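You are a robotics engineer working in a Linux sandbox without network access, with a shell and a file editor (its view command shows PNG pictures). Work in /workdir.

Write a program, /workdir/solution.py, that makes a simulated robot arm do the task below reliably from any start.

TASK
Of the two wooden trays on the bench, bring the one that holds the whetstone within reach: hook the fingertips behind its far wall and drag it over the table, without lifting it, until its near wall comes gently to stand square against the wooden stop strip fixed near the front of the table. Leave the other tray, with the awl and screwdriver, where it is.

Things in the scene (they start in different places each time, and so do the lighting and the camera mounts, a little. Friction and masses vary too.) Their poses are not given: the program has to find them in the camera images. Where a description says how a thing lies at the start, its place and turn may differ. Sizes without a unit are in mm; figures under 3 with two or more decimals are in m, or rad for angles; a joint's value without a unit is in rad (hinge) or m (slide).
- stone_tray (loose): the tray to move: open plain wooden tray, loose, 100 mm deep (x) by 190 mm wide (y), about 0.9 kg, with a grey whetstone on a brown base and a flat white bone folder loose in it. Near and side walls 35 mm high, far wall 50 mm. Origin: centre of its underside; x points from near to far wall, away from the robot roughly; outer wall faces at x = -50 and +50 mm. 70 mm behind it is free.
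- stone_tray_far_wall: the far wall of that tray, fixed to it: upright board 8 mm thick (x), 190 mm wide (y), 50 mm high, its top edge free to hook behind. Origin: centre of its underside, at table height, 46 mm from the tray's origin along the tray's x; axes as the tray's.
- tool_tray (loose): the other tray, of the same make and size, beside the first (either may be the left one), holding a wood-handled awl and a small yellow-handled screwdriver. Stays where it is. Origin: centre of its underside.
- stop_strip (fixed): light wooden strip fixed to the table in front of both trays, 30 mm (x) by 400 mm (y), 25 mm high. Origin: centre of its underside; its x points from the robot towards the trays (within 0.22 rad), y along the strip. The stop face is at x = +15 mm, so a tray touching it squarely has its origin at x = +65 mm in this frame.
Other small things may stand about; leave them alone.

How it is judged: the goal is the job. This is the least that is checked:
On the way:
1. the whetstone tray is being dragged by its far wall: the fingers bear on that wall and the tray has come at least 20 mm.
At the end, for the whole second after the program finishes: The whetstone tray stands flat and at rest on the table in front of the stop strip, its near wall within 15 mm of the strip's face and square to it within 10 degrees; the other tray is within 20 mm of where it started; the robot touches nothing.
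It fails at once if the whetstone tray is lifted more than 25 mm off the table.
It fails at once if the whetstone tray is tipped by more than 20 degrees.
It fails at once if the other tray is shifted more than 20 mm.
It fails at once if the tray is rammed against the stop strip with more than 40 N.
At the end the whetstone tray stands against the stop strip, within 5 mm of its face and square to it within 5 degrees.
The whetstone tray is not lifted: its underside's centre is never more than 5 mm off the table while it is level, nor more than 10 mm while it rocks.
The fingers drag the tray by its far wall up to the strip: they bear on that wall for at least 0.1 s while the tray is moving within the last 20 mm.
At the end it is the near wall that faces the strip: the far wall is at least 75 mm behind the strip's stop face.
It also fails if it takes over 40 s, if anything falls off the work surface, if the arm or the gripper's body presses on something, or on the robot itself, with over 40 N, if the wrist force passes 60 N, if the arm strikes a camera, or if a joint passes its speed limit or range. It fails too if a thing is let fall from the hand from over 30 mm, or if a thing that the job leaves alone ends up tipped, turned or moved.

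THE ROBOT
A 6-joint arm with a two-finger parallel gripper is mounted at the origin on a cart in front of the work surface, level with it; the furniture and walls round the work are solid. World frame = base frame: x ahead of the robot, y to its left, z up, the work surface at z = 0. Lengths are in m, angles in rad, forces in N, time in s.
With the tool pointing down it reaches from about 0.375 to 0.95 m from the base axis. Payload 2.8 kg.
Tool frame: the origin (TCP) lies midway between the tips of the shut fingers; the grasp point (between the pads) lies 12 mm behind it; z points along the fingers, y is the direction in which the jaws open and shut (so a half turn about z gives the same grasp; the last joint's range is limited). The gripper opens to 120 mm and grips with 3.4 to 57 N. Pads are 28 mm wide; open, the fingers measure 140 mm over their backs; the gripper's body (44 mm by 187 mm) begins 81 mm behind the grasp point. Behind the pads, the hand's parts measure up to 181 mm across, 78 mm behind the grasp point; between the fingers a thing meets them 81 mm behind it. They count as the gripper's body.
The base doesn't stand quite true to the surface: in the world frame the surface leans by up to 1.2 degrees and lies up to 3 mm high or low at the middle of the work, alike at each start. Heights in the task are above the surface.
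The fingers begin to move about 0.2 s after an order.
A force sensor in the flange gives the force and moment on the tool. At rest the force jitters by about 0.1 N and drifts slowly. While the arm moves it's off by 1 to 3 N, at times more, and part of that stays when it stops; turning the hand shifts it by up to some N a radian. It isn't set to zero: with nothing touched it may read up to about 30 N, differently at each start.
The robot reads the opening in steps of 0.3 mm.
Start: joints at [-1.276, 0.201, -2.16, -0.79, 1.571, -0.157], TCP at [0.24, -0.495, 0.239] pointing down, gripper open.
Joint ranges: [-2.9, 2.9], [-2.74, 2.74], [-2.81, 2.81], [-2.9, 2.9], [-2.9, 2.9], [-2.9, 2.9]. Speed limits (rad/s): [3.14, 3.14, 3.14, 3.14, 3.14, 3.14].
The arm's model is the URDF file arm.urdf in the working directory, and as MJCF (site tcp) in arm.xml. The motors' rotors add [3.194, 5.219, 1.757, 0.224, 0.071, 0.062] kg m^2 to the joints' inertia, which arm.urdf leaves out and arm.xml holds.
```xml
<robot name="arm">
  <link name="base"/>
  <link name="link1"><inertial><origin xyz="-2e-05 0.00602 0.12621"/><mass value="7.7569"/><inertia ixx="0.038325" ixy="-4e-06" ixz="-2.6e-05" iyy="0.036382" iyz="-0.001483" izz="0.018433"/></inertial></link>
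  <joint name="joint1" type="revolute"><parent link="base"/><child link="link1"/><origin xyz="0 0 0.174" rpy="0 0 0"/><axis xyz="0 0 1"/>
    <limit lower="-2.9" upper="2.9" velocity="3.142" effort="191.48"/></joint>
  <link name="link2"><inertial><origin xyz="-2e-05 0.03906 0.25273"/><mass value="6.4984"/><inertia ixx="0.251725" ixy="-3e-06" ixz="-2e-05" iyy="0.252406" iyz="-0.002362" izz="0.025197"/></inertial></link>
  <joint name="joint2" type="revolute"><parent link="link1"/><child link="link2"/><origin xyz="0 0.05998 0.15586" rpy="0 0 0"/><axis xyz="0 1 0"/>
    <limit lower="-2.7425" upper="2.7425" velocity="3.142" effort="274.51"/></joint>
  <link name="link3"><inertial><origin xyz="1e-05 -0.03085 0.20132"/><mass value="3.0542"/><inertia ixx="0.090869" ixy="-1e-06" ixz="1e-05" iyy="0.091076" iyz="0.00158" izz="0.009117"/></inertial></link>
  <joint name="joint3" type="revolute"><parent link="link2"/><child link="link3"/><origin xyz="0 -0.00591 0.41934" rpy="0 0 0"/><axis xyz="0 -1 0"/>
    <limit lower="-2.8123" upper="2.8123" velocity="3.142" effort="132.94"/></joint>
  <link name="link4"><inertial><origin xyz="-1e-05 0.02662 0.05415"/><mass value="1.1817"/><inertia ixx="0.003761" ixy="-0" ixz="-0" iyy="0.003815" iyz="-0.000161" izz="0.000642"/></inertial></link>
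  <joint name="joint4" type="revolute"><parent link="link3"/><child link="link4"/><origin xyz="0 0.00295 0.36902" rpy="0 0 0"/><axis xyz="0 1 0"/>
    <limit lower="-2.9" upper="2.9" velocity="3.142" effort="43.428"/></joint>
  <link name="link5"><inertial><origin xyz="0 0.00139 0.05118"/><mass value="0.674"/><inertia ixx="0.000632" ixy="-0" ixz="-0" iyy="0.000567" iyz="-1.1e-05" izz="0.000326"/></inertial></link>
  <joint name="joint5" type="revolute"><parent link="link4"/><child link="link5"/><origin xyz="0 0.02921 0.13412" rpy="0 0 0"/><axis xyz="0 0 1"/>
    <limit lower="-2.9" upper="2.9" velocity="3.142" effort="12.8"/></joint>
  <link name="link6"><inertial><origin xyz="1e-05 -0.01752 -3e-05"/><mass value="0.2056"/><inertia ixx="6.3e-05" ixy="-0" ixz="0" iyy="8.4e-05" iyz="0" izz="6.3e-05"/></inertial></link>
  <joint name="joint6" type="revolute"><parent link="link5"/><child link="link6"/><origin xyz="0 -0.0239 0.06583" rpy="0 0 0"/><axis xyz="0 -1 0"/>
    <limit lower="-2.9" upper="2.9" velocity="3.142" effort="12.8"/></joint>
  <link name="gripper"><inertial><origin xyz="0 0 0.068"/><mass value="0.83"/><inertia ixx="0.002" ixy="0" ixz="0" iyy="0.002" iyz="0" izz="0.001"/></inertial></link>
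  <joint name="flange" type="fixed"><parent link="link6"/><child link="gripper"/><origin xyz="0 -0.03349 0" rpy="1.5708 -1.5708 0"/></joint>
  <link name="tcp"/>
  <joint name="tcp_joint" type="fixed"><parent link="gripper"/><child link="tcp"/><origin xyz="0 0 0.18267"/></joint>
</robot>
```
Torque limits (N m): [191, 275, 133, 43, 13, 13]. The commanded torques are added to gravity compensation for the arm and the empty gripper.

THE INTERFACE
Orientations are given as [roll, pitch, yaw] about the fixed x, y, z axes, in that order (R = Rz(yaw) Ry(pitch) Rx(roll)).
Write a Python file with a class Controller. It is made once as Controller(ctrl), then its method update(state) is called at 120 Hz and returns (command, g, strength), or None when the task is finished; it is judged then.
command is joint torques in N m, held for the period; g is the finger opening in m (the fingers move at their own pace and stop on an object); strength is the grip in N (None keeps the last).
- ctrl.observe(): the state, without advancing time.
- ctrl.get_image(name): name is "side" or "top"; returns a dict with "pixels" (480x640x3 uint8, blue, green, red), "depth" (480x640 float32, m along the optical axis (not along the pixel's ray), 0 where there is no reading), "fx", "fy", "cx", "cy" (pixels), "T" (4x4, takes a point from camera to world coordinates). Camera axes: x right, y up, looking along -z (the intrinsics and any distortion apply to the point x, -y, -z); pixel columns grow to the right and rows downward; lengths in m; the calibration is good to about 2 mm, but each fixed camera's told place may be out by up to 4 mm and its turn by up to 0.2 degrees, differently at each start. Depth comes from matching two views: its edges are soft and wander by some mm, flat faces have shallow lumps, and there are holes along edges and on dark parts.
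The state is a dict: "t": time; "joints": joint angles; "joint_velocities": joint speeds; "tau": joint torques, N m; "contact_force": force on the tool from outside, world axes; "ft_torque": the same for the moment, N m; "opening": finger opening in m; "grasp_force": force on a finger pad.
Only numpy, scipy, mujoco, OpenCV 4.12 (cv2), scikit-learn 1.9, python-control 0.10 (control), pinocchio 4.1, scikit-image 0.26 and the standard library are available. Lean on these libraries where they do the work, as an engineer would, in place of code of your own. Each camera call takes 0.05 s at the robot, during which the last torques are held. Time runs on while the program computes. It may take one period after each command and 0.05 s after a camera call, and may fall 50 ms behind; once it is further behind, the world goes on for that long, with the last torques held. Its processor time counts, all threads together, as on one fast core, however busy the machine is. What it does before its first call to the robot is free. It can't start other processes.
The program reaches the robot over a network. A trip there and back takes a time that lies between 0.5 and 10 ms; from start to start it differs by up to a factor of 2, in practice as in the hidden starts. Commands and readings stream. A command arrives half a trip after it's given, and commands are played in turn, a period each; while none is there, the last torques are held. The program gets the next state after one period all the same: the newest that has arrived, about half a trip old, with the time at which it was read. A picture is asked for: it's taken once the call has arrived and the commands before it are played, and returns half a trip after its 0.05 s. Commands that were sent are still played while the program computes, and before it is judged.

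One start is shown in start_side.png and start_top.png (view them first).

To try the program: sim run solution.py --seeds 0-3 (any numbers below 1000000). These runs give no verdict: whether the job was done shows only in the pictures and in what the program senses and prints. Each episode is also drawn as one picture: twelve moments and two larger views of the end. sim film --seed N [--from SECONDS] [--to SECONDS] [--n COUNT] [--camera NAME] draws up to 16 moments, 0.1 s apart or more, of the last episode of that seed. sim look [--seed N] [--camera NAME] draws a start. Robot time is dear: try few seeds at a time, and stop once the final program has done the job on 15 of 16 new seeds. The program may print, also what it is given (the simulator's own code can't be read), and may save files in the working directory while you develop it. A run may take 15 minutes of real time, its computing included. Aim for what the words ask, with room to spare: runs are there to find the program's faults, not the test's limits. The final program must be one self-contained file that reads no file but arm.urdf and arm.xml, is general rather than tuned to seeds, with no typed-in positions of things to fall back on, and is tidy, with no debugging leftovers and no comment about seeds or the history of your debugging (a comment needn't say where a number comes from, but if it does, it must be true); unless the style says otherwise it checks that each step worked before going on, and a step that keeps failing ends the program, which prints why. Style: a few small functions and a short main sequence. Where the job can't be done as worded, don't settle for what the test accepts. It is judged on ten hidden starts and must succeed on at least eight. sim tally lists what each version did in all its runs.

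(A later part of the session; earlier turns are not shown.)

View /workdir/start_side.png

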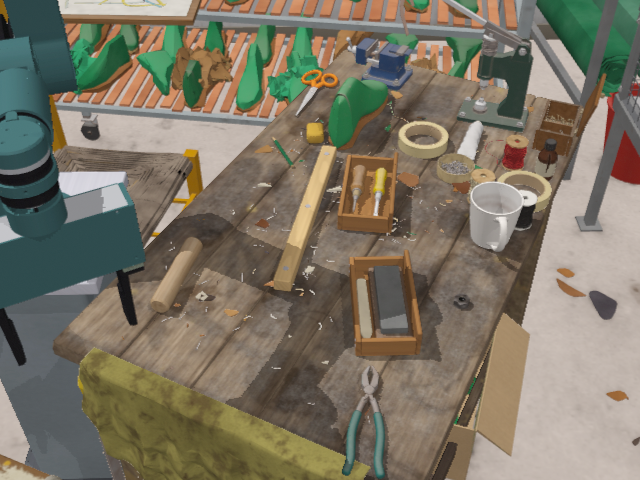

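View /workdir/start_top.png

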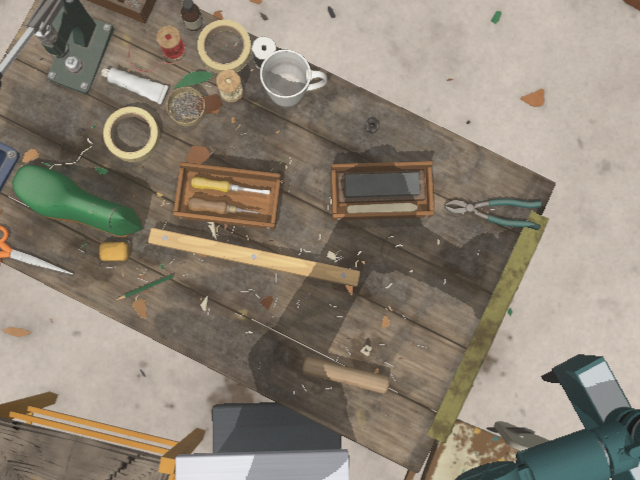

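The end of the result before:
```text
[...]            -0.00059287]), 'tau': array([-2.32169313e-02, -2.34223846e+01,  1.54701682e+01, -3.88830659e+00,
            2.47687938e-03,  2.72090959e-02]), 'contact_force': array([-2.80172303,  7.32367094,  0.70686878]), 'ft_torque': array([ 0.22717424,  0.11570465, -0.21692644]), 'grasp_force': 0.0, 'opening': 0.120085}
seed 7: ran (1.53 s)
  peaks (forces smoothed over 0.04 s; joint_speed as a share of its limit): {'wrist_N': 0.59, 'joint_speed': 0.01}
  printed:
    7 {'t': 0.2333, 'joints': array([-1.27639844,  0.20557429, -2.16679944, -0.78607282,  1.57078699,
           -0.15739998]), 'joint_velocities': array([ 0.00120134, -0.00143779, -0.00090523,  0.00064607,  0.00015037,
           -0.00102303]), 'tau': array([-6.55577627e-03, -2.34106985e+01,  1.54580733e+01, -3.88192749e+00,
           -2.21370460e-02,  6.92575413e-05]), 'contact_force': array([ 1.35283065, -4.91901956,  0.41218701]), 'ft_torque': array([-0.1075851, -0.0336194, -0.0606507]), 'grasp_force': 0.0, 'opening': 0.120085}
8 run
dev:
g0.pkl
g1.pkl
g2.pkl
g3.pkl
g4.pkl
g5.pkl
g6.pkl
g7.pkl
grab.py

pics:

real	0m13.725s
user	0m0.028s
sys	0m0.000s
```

```bash
cd /workdir; cat > dev/v.py <<'E'
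import pickle,numpy as np,cv2
np.set_printoptions(precision=4,suppress=True)
tops=[];sides=[];hs=[]
def cloud(im):
    v,u=np.mgrid[:480,:640];d=im['depth']
    p=np.stack([(u-im['cx'])/im['fx']*d,-(v-im['cy'])/im['fy']*d,-d],-1)
    return p@im['T'][:3,:3].T+im['T'][:3,3]
for i in range(8):
    d=pickle.load(open(f'dev/g{i}.pkl','rb'))
    if i<2:
        for n in('top','side'):print({k:v for k,v in d[n][0].items() if k not in('pixels','depth')}, np.abs(d[n][0]['depth']-d[n][1]['depth']).mean())
    tops.append(d['top'][0]['pixels']);sides.append(d['side'][0]['pixels'])
    P=cloud(d['top'][0]);h=cv2.applyColorMap(np.clip((P[...,2]+.01)/.08*255,0,255).astype('u1'),cv2.COLORMAP_TURBO);h[d['top'][0]['depth']==0]=0;hs.append(h)
for n,l in(('tops',tops),('sides',sides),('hs',hs)):
    cv2.imwrite(f'dev/{n}.png',np.vstack([np.hstack(l[i:i+3]) if i<6 else np.hstack(l[6:]+[l[0]*0]) for i in (0,3,6)]))
E
python3 dev/v.py
```

View /workdir/dev/tops.png

View /workdir/dev/hs.png

View /workdir/dev/sides.png

```text
{'fx': 708.7648234113241, 'fy': 708.7648234113241, 'cx': 316.09117116422607, 'cy': 244.6440861951741, 'T': array([[-0.029 ,  0.9928, -0.1163,  0.3609],
       [-0.9995, -0.0303, -0.0093, -0.1049],
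       [-0.0128,  0.116 ,  0.9932,  1.3627],
       [ 0.    ,  0.    ,  0.    ,  1.    ]])} 0.07609892
{'fx': 771.317218625452, 'fy': 771.317218625452, 'cx': 323.24458981256447, 'cy': 240.3581580786322, 'T': array([[ 0.9997,  0.0258, -0.0038,  0.5277],
       [-0.0196,  0.6473, -0.762 , -1.0947],
       [-0.0172,  0.7618,  0.6476,  0.9086],
       [ 0.    ,  0.    ,  0.    ,  1.    ]])} 0.17484239
{'fx': 708.7648234113241, 'fy': 708.7648234113241, 'cx': 316.09117116422607, 'cy': 244.6440861951741, 'T': array([[-0.0126,  0.9945, -0.1038,  0.3763],
       [-0.9998, -0.0137, -0.0107, -0.1054],
       [-0.0121,  0.1037,  0.9945,  1.358 ],
       [ 0.    ,  0.    ,  0.    ,  1.    ]])} 0.07605751
{'fx': 771.317218625452, 'fy': 771.317218625452, 'cx': 323.24458981256447, 'cy': 240.3581580786322, 'T': array([[ 0.9998, -0.0067, -0.0177,  0.5052],
       [-0.0089,  0.6583, -0.7527, -1.098 ],
       [ 0.0167,  0.7528,  0.6581,  0.905 ],
       [ 0.    ,  0.    ,  0.    ,  1.    ]])} 0.18016888
```

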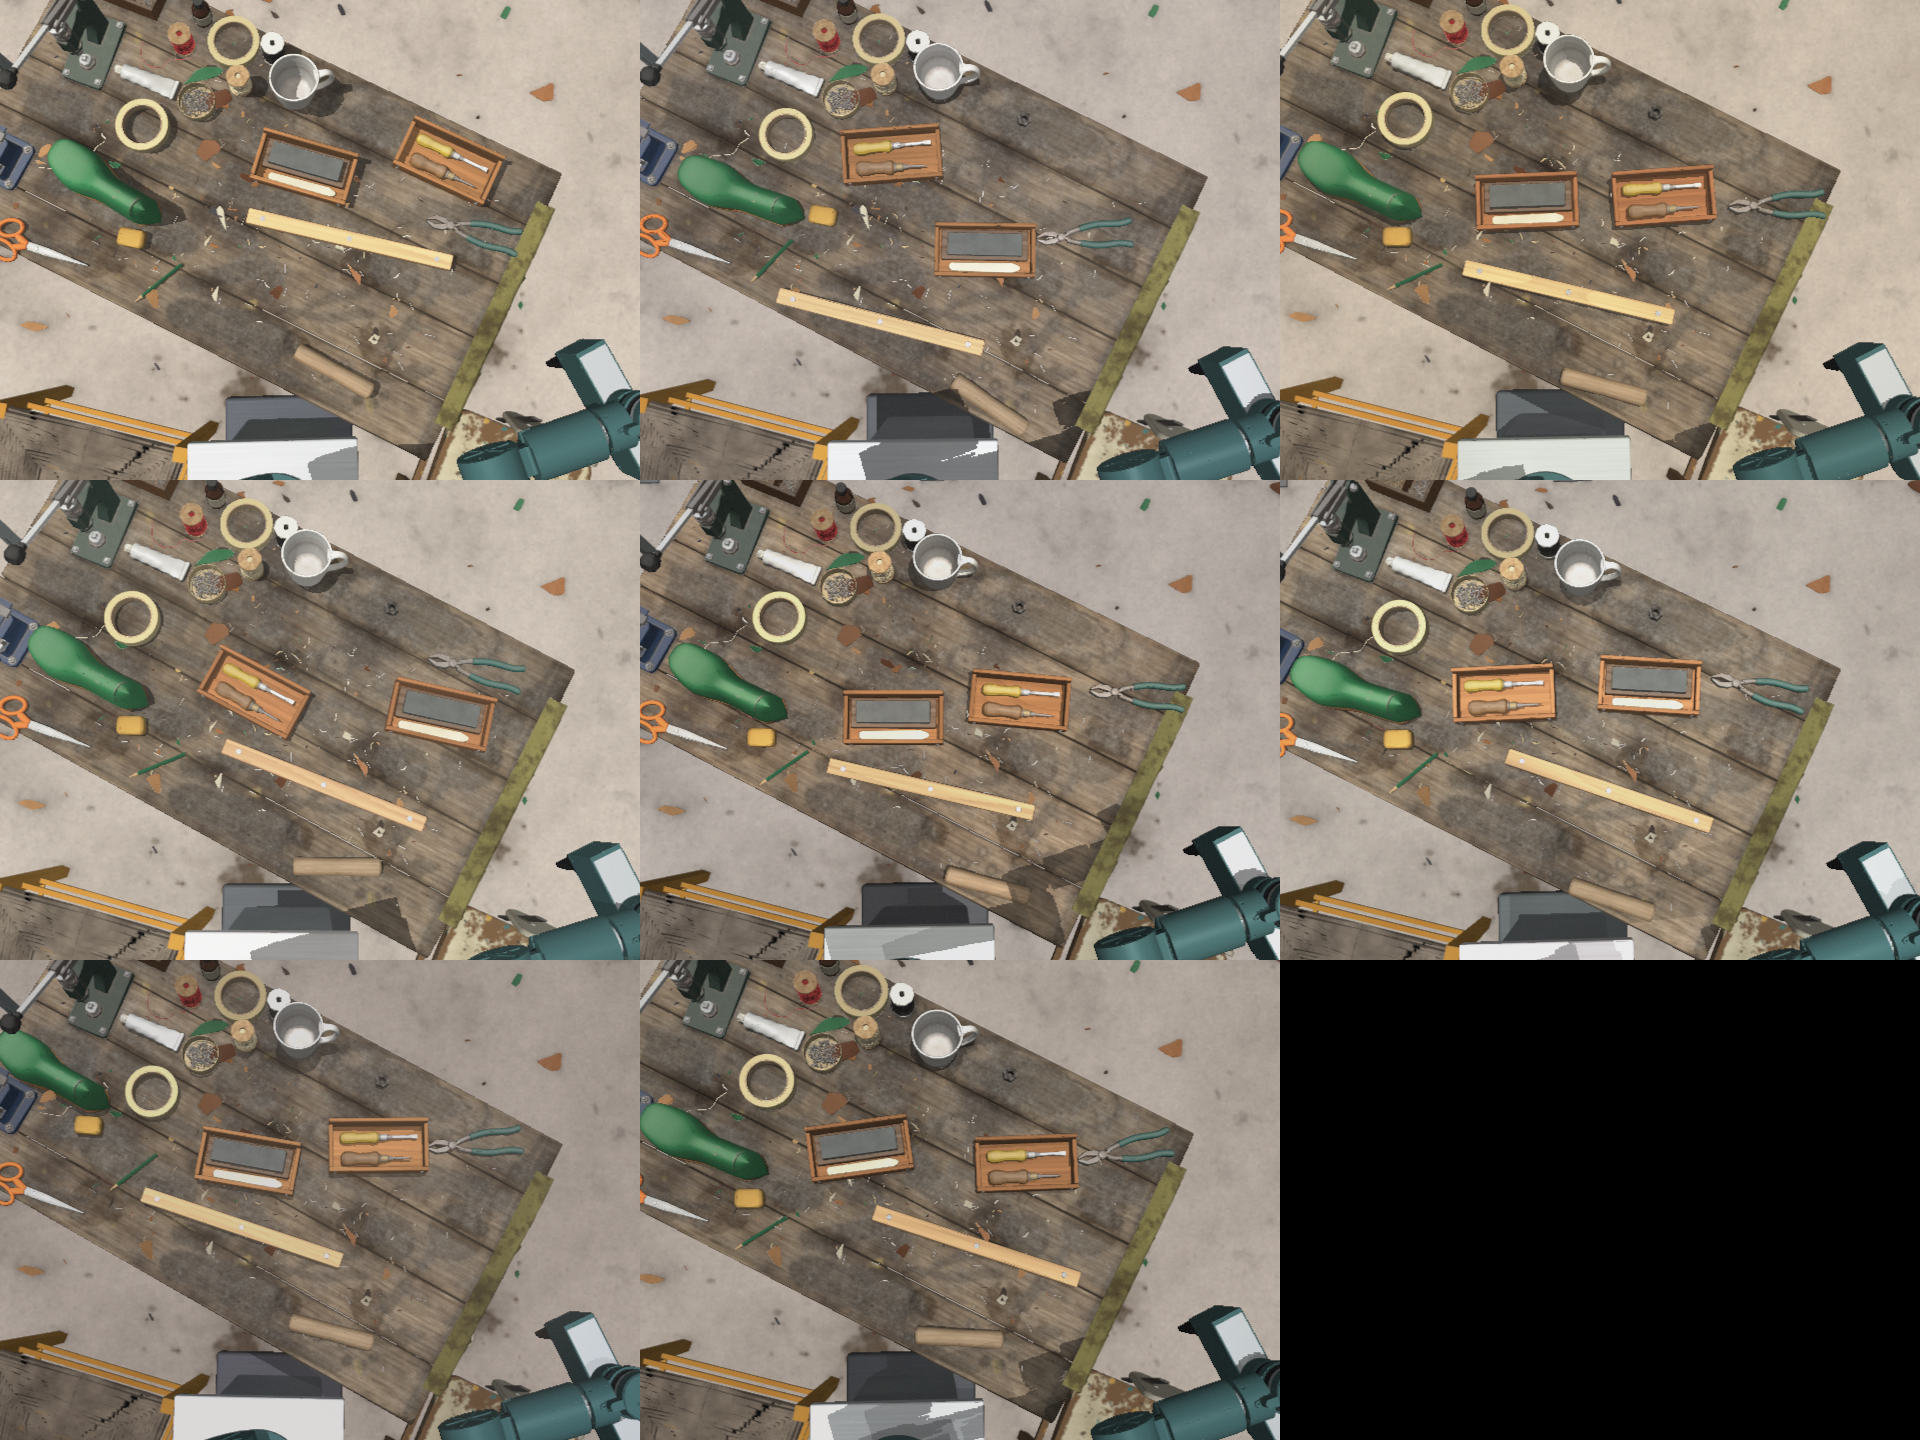

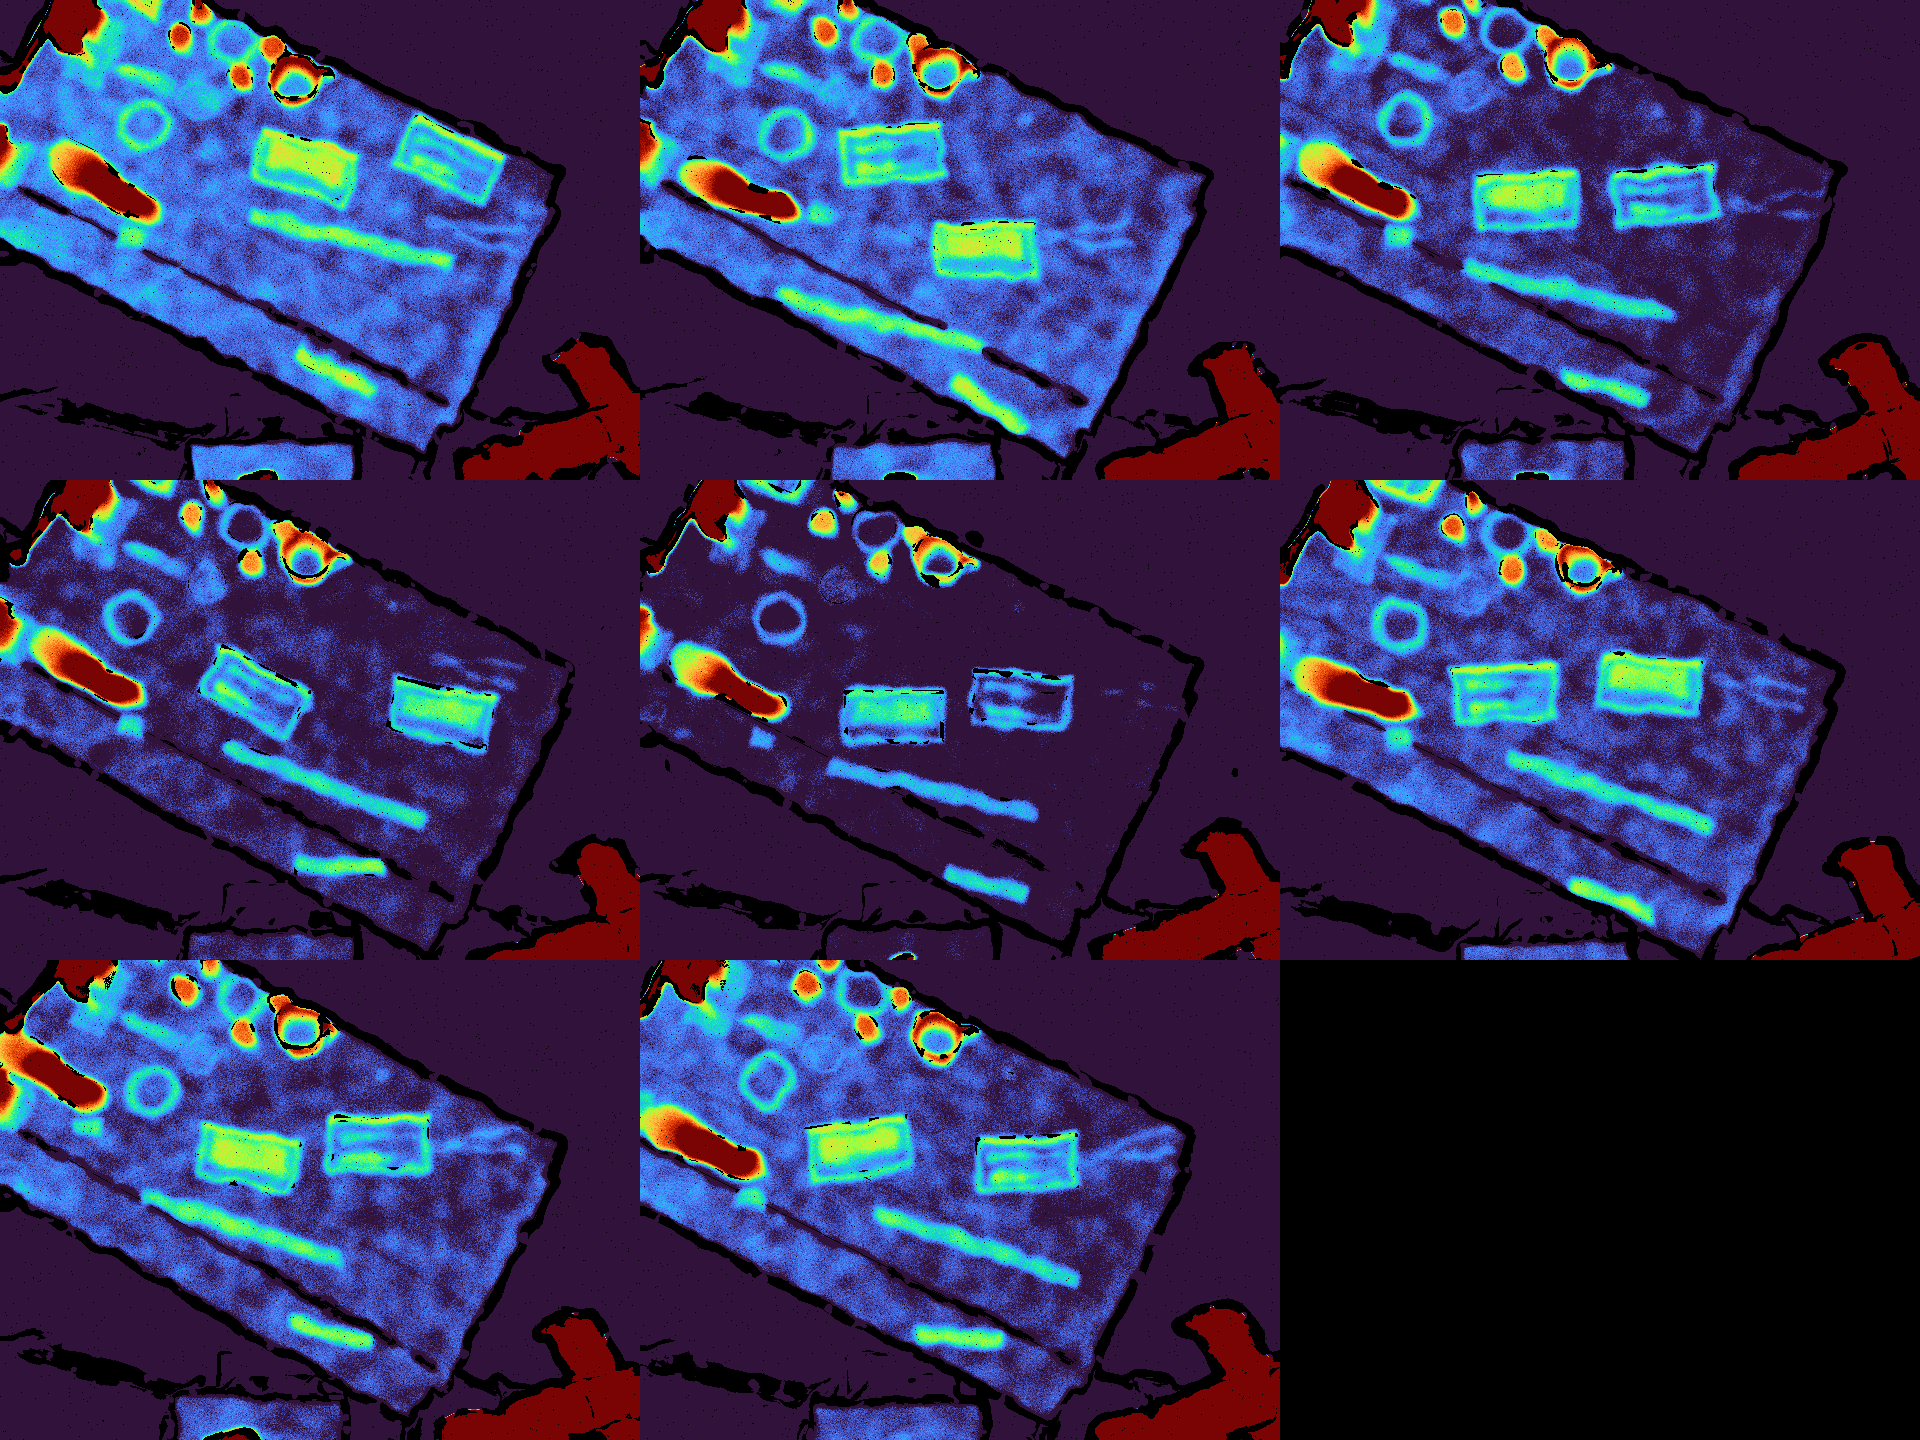

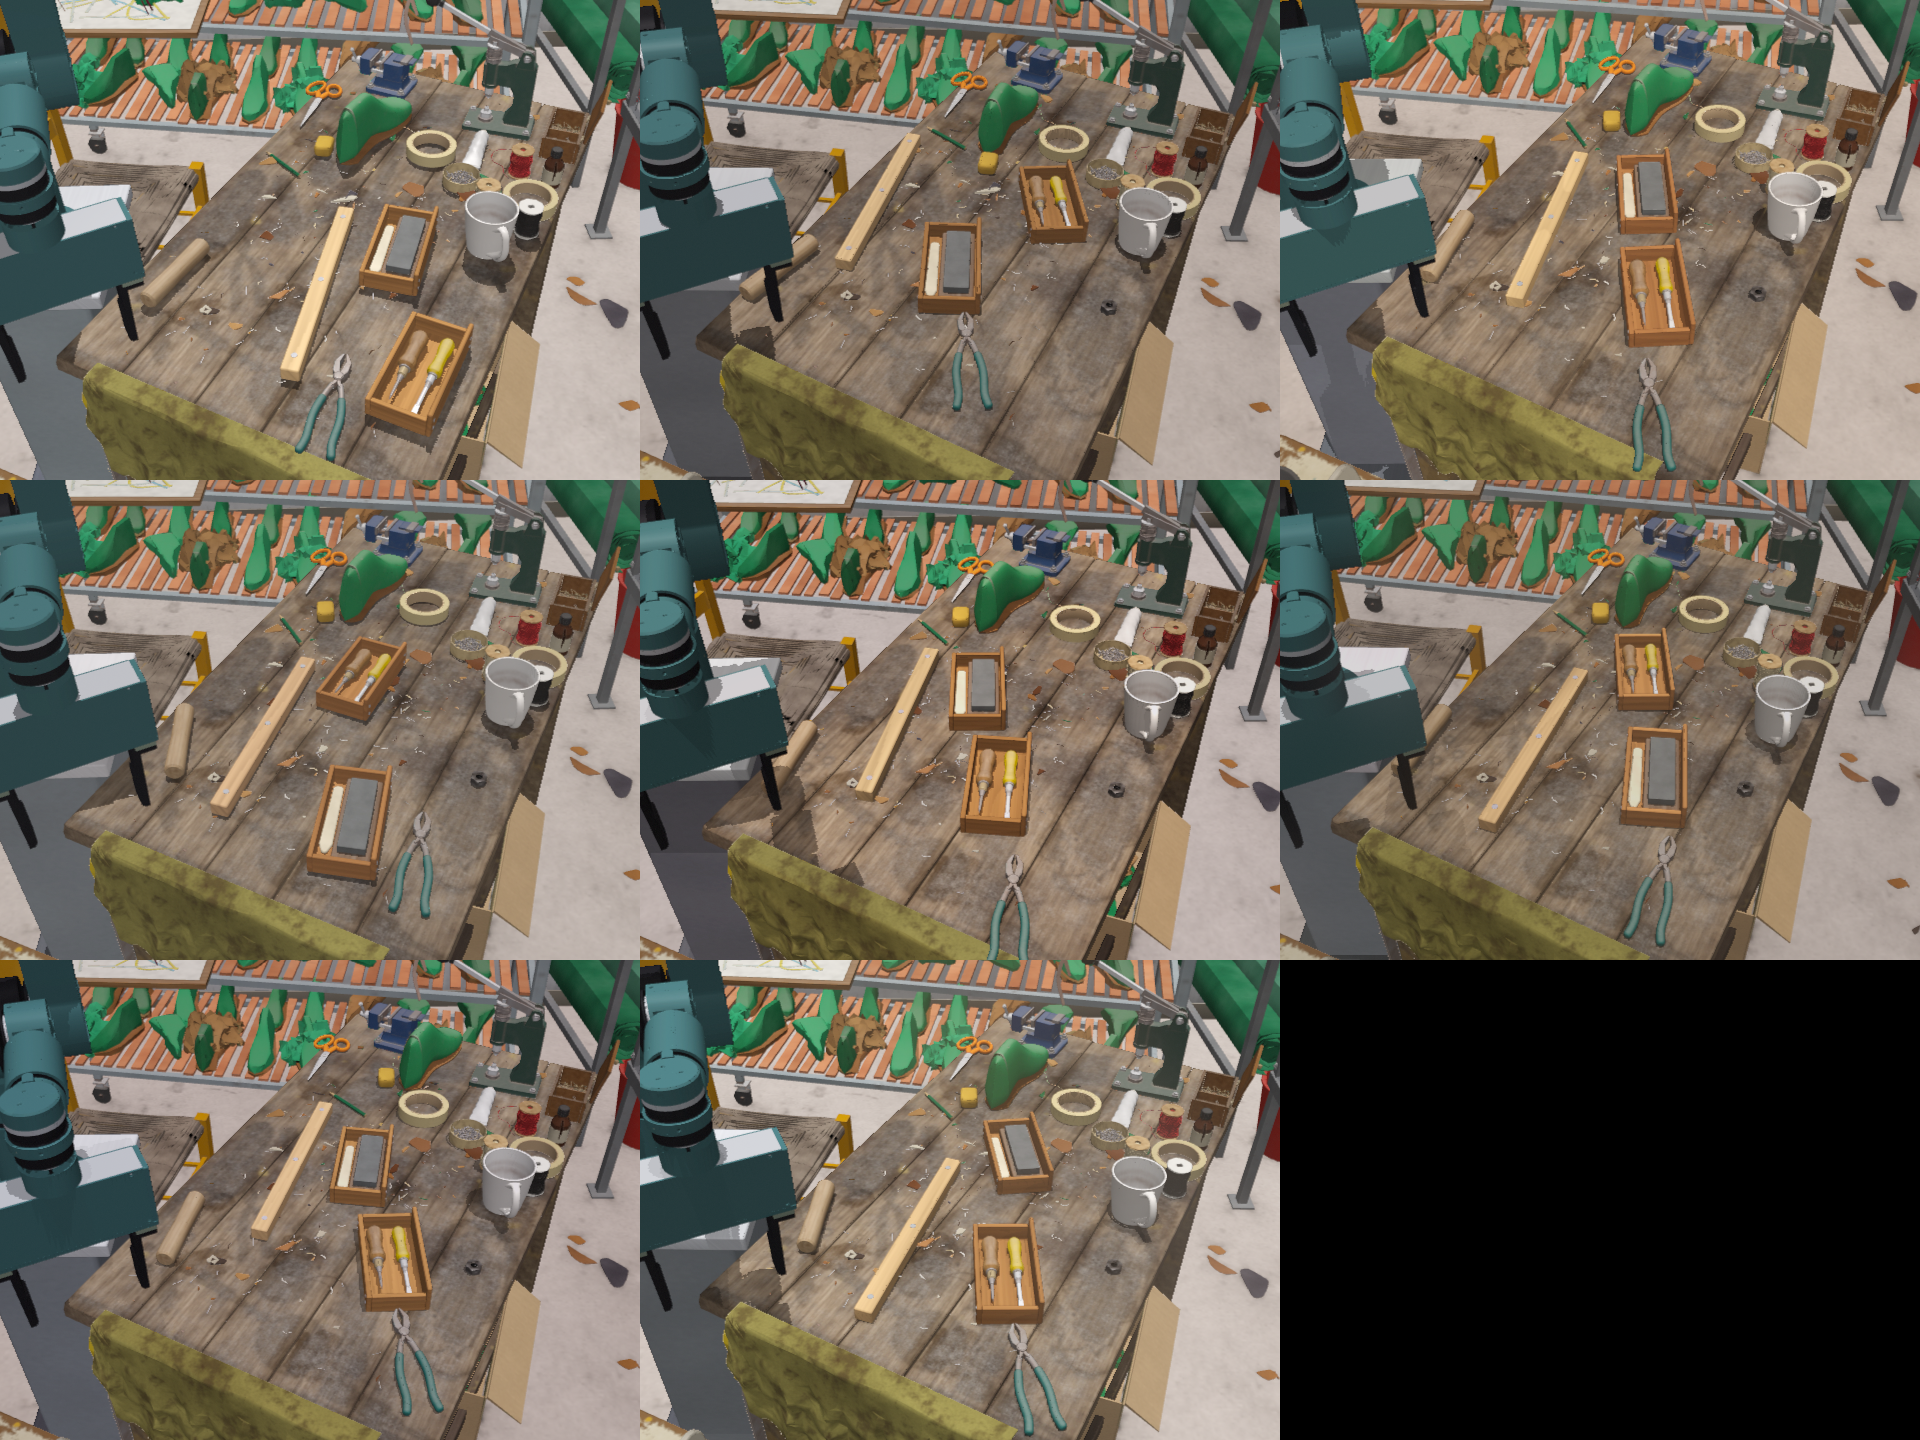

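```bash
cd /workdir; cat > dev/v2.py <<'E'
import pickle,numpy as np,cv2
L=[]
for i,(u,v) in {0:(305,168),1:(345,250),4:(253,237),6:(248,200),7:(220,188),3:(440,233)}.items():
    d=pickle.load(open(f'dev/g{i}.pkl','rb'))
    L.append(cv2.resize(d['top'][0]['pixels'][v-55:v+55,u-75:u+75],None,fx=4,fy=4,interpolation=cv2.INTER_CUBIC))
d=pickle.load(open(f'dev/g3.pkl','rb'));p=d['side'][0]['pixels']
L+= [cv2.resize(p[280:390+0,280:430],None,fx=4,fy=4,interpolation=cv2.INTER_CUBIC),cv2.resize(p[200:420,0:300],None,fx=2,fy=2,interpolation=cv2.INTER_CUBIC),cv2.resize(p[230:340,130:280],None,fx=4,fy=4,interpolation=cv2.INTER_CUBIC)]
cv2.imwrite('dev/z.png',np.vstack([np.hstack(L[i:i+3]) for i in (0,3,6)]))
E
python3 dev/v2.py; time sim look --seed 8 --camera top; ls pics
```

View /workdir/dev/z.png

```text
picture: /workdir/pics/look_1.png
look_1.png

real	0m1.938s
user	0m0.025s
sys	0m0.003s
```

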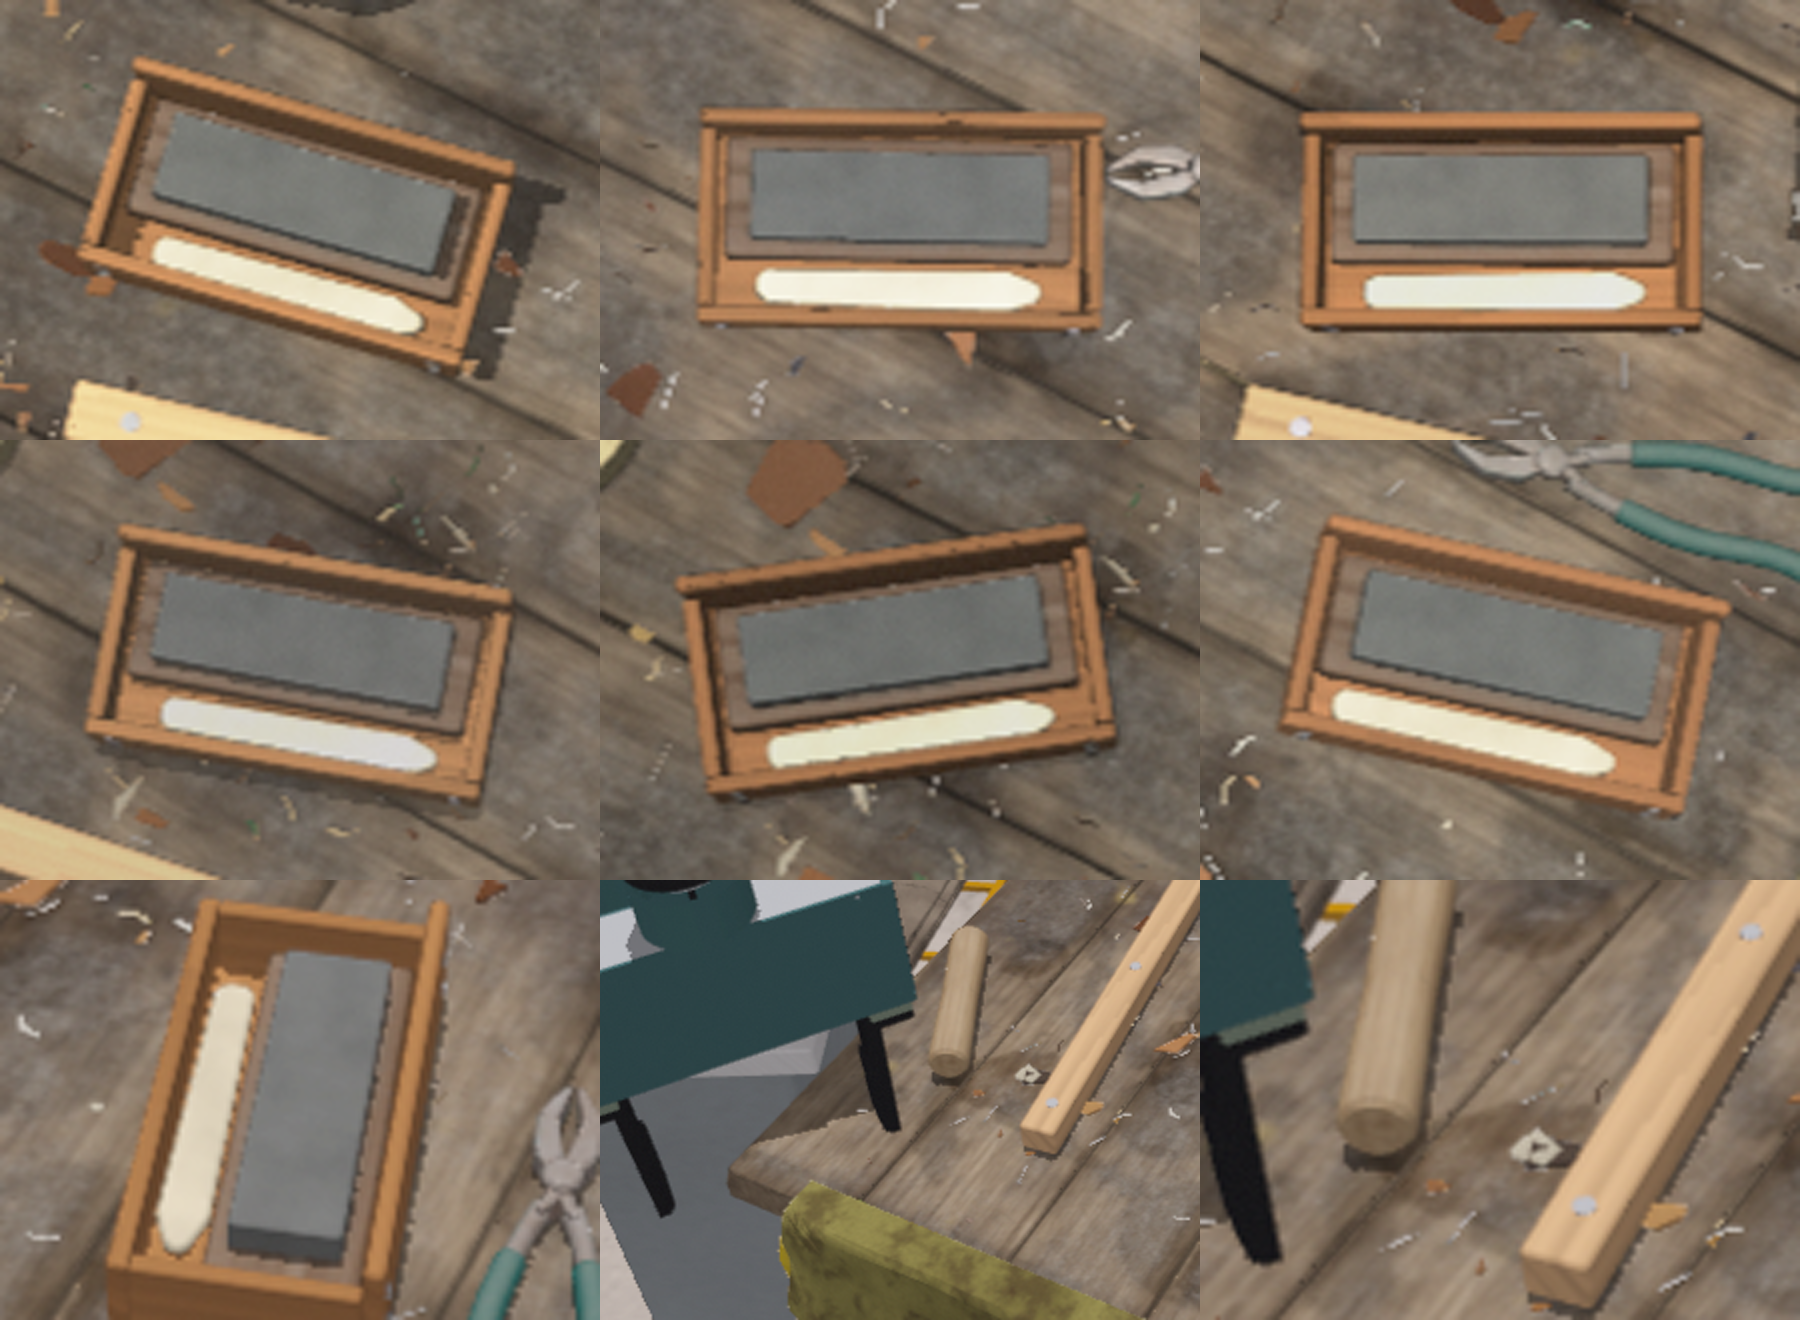

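```bash
cd /workdir; cat > dev/per.py <<'E'
import cv2
import numpy as np
from scipy import ndimage, optimize

# Sizes from the task description (m).
TRAY_HALF = np.array([0.050, 0.095])
WALL, LOW_WALL, FAR_WALL = 0.008, 0.035, 0.050
STRIP_HALF, STRIP_HEIGHT = np.array([0.015, 0.200]), 0.025
# Map of the arm's working area: corner, cell size, cells along x and y.
MAP_CORNER, CELL, MAP_SHAPE = np.array([0.15, -0.70]), 0.003, (290, 440)

class Failure(Exception):
    """A step that did not work; the message says why."""

def rot(angle):
    c, s = np.cos(angle), np.sin(angle)
    return np.array([[c, -s], [s, c]])

def to_world(pose, points):
    """Points given in the planar frame pose = (x, y, yaw), in the frame outside it."""
    return np.asarray(points) @ rot(pose[2]).T + pose[:2]

def to_local(pose, points):
    return (np.asarray(points) - pose[:2]) @ rot(pose[2])

def relative(frame, pose):
    return np.append(to_local(frame, pose[:2]), pose[2] - frame[2])

MAP_XY = MAP_CORNER + CELL * np.moveaxis(np.indices(MAP_SHAPE), 0, -1)

def sample(view, picture, xy, z):
    """Values of a picture where the world points (xy, z) appear in it."""
    T = view["T"]
    points = np.concatenate([xy, np.broadcast_to(z, xy.shape[:-1])[..., None]], axis=-1)
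    x, y, w = np.moveaxis((points - T[:3, 3]) @ T[:3, :3], -1, 0)
    u, v = view["cx"] - view["fx"] * x / w, view["cy"] + view["fy"] * y / w
    return cv2.remap(picture, np.atleast_2d(np.float32(u)), np.atleast_2d(np.float32(v)), cv2.INTER_LINEAR)

def heights(view):
    """Height of each pixel above the plane fitted to the bench top (0 where unread)."""
    depth = cv2.medianBlur(view["depth"], 5)
    v, u = np.indices(depth.shape)
    rays = np.stack([(u - view["cx"]) / view["fx"], (view["cy"] - v) / view["fy"], -np.ones(depth.shape)], -1)
    cloud = (rays * depth[..., None]) @ view["T"][:3, :3].T + view["T"][:3, 3]
    points, plane = cloud[::5, ::5].reshape(-1, 3), np.zeros(3)
    terms = np.c_[points[:, :2], np.ones(len(points))]
    for band in (0.03, 0.015, 0.008, 0.005, 0.005):
        on = np.abs(points[:, 2] - terms @ plane) < band
        plane = np.linalg.lstsq(terms[on], points[on, 2], rcond=None)[0]
    return np.float32(np.where(depth > 0, cloud[..., 2] - cloud[..., :2] @ plane[:2] - plane[2], 0))

def warmth(view):
    """Red minus blue: high on planed wood, low on the weathered bench."""
    pixels = np.float32(view["pixels"])
    return pixels[..., 2] - pixels[..., 0]

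def outline_matches(evidence, half, band, count):
    """The best poses of a rectangle whose rim, band wide, is set in the evidence map and whose surround is not."""
    n = int((np.hypot(*half) + 0.02) / CELL)
    grid = CELL * np.moveaxis(np.mgrid[-n:n + 1, -n:n + 1], 0, -1)
    yaws, scores = np.radians(np.arange(-60, 61, 3)), []
    for yaw in yaws:
        outside = (np.abs(grid @ rot(yaw)) - half).max(-1)
        rim, surround = (outside <= 0) & (outside > -band), (outside > 0.003) & (outside < 0.012)
        scores.append(cv2.filter2D(evidence, -1, np.float32(rim / rim.sum() - surround / surround.sum()), borderType=cv2.BORDER_CONSTANT))
    best, turn, found = np.max(scores, 0), np.argmax(scores, 0), []
    for _ in range(count):
        cell = np.unravel_index(best.argmax(), MAP_SHAPE)
        pose = np.append(MAP_XY[cell], yaws[turn[cell]])
        found.append((pose, best[cell]))
        best[(np.abs(to_local(pose, MAP_XY)) < 1.7 * half).all(-1)] = -1
    return found

def fit_edges(view, pose, half, edge_heights):
    """Refine a pose on the colour step along the top outer edges (far, near, left, right)."""
    normals = np.repeat([[1, 0], [-1, 0], [0, 1], [0, -1]], 40, axis=0)
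    along = np.tile(np.linspace(-0.9, 0.9, 40), 4)[:, None]
    points = (normals + along * np.abs(normals[:, ::-1])) * half
    weights = np.abs(normals) @ half[::-1]
    z, picture, scale = np.repeat(edge_heights, 40), warmth(view), np.array([1, 1, 1 / half[1]])
    def cost(step, reach):
        inner, outer = (sample(view, picture, to_world(pose + step * scale, points + s * normals), z)[0] for s in (-reach, reach))
        return np.average(outer - inner, weights=weights)
    for reach in (0.004, 0.002):
        fit = optimize.minimize(cost, np.zeros(3), args=(reach,), method="Nelder-Mead", options=dict(initial_simplex=reach * np.eye(4, 3), xatol=1e-4, fatol=0.05))
        pose = pose + fit.x * scale
    return pose, -fit.fun

def grey_share(view, tray):
    """Share of a tray's inside that is whetstone grey."""
    inside = np.moveaxis(np.mgrid[-0.04:0.04:20j, -0.08:0.08:40j], 0, -1)
    hsv = cv2.cvtColor(sample(view, view["pixels"], to_world(tray, inside), LOW_WALL), cv2.COLOR_BGR2HSV)
    return np.mean(hsv[..., 1] < 50)

def wood_map(view, height):
    blue, _, red = np.moveaxis(np.float32(view["pixels"]), -1, 0)
    wood = np.clip(((red - blue) / (red + 10) - 0.2) / 0.15, 0, 1) * np.clip(height / 0.008, 0, 1)
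    return sample(view, wood, MAP_XY, LOW_WALL)

def survey(view):
    height=heights(view); wood=wood_map(view,height)
    trays=[(*fit_edges(view,p,TRAY_HALF,[FAR_WALL]+[LOW_WALL]*3),s,grey_share(view,p)) for p,s in outline_matches(wood,TRAY_HALF,WALL,3)]
    strips=[(*fit_edges(view,p,STRIP_HALF,[STRIP_HEIGHT]*4),s) for p,s in outline_matches(wood,STRIP_HALF,0.015,2)]
    return trays,strips,height,wood
E
cat > dev/t.py <<'E'
import pickle,time,sys
from per import *
cv2.setNumThreads(1)
np.set_printoptions(precision=3,suppress=True)
W=[]
for i in range(8):
    d=pickle.load(open(f'dev/g{i}.pkl','rb'));v=d['top'][0]
    t=time.time();tr,st,h,w=survey(v);t=time.time()-t
    print(i,round(t,2),'strip',st[0][0],np.array([s[1:] for s in st]).ravel())
    for p,*r in tr: print('   ',p,relative(st[0][0],p)*[1e3,1e3,57.3],np.array(r), (fit_edges(d['side'][0],p,TRAY_HALF,[FAR_WALL]+[LOW_WALL]*3)[0]-p)*[1e3,1e3,57.3])
    W.append(np.hstack([w,np.clip(sample(v,h,MAP_XY,0.01)/.03,0,1)])[::-1]*255)
cv2.imwrite('dev/w.png',np.hstack([np.vstack(W[:4]),np.vstack(W[4:])]))
E
python3 dev/t.py; for s in $(seq 9 39); do sim look --seed $s --camera top >/dev/null; done; ls pics; python3 -c "
import cv2;print(cv2.imread('pics/look_1.png').shape)"
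```

View /workdir/dev/w.png

```text
0 0.54 strip [ 0.528 -0.154 -0.261] [53.628  0.843 18.6    0.375]
    [ 0.668 -0.073 -0.315] [115.003 114.821  -3.105] [64.18   0.809  0.54 ] [-1.71   1.207  0.386]
    [ 0.671 -0.349 -0.474] [ 189.162 -150.719  -12.228] [59.107  0.76   0.061] [-0.526 -1.48   0.32 ]
    [ 0.533 -0.263 -0.261] [  33.663 -103.127    0.023] [19.832  0.346  0.099] [ 2.394 -7.397  0.262]
1 0.5 strip [ 0.373  0.055 -0.264] [52.99   0.776 14.821  0.374]
    [ 0.505 -0.144 -0.032] [ 178.687 -157.811   13.297] [52.118  0.867  0.581] [ 2.717 -4.624  0.067]
    [0.691 0.031 0.06 ] [312.38   59.858  18.594] [50.252  0.811  0.062] [ 1.506 -6.301 -0.085]
    [ 0.313 -0.037 -0.265] [ -34.601 -104.704   -0.041] [21.04   0.336  0.346] [-4.298  8.233 -1.034]
2 0.49 strip [ 0.417 -0.046 -0.252] [62.661  0.832 29.779  0.409]
    [ 0.591 -0.226  0.055] [ 214.049 -131.503   17.542] [59.7    0.819  0.05 ] [ 4.595 -1.883 -0.167]
    [0.587 0.028 0.024] [146.714 113.632  15.77 ] [62.948  0.781  0.542] [ 4.872  7.664 -0.1  ]
    [ 0.407  0.062 -0.254] [-35.871 101.952  -0.114] [24.13   0.341  0.092] [ 0.732 -1.708  4.269]
3 0.52 strip [ 0.422 -0.094 -0.37 ] [50.411  0.858 23.323  0.303]
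    [ 0.594  0.038 -0.486] [112.911 184.613  -6.614] [57.253  0.868  0.052] [-4.118 -1.724  0.313]
    [ 0.554 -0.31  -0.219] [ 200.728 -153.892    8.692] [49.518  0.757  0.579] [-2.918 -4.38   0.214]
    [ 0.426  0.016 -0.373] [-36.364 103.158  -0.138] [20.659  0.346  0.145] [ 9.774 -3.295 -0.103]
4 0.51 strip [ 0.404 -0.044 -0.244] [46.755  0.77  10.906  0.377]
    [ 0.541  0.024 -0.018] [115.891  99.093  12.948] [65.33   0.78   0.573] [-1.437  0.26   0.097]
    [ 0.569 -0.216 -0.114] [ 201.755 -127.196    7.497] [55.408  0.709  0.046] [-0.072 -2.705  0.246]
    [ 0.393  0.063 -0.25 ] [-36.639 101.34   -0.34 ] [20.934  0.33   0.181] [  7.058 -13.365   0.617]
5 0.5 strip [ 0.418 -0.121 -0.36 ] [48.966  0.761 26.141  0.465]
    [ 0.61  -0.203 -0.093] [208.333  -9.743  15.299] [66.111  0.877  0.599] [ 3.872 -7.486  0.303]
    [0.603 0.069 0.014] [106.718 242.311  21.432] [70.224  0.853  0.046] [ 1.765 -3.819  0.321]
    [ 0.415 -0.228 -0.359] [  34.944 -101.421    0.017] [19.159  0.337  0.22 ] [11.278 -1.197  0.412]
6 0.51 strip [ 0.468  0.04  -0.302] [48.038  0.703 15.223  0.365]
    [ 0.63  -0.217  0.032] [ 230.664 -197.567   19.145] [54.176  0.845  0.048] [ 2.145 -0.354 -0.542]
    [ 0.594  0.031 -0.15 ] [122.692  28.355   8.713] [57.239  0.842  0.62 ] [ 3.932  1.429 -0.184]
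    [ 0.508  0.05  -0.293] [34.842 21.18   0.477] [21.5    0.341  0.179] [8.898 0.607 0.038]
7 0.5 strip [ 0.435 -0.15  -0.333] [50.276  0.832 15.7    0.333]
    [ 0.587 -0.246  0.023] [174.835 -41.414  20.381] [51.326  0.856  0.046] [-3.912 -4.23  -0.223]
    [0.619 0.064 0.128] [103.831 261.676  26.399] [53.698  0.837  0.598] [-4.287 -2.798 -0.066]
    [ 0.435 -0.258 -0.339] [  35.277 -101.9     -0.347] [19.632  0.366  0.406] [4.209 3.734 0.554]
look_1.png
look_10.png
look_11.png
look_12.png
look_13.png
look_14.png
look_15.png
look_16.png
look_17.png
look_18.png
look_19.png
look_2.png
look_20.png
look_21.png
look_22.png
look_23.png
look_24.png
look_25.png
look_26.png
look_27.png
look_28.png
look_29.png
look_3.png
look_30.png
look_31.png
look_32.png
look_4.png
look_5.png
look_6.png
look_7.png
look_8.png
look_9.png
(480, 640, 3)
[ WARN:0@4.535] global loadsave.cpp:1063 imwrite_ Unsupported depth image for selected encoder is fallbacked to CV_8U.
```

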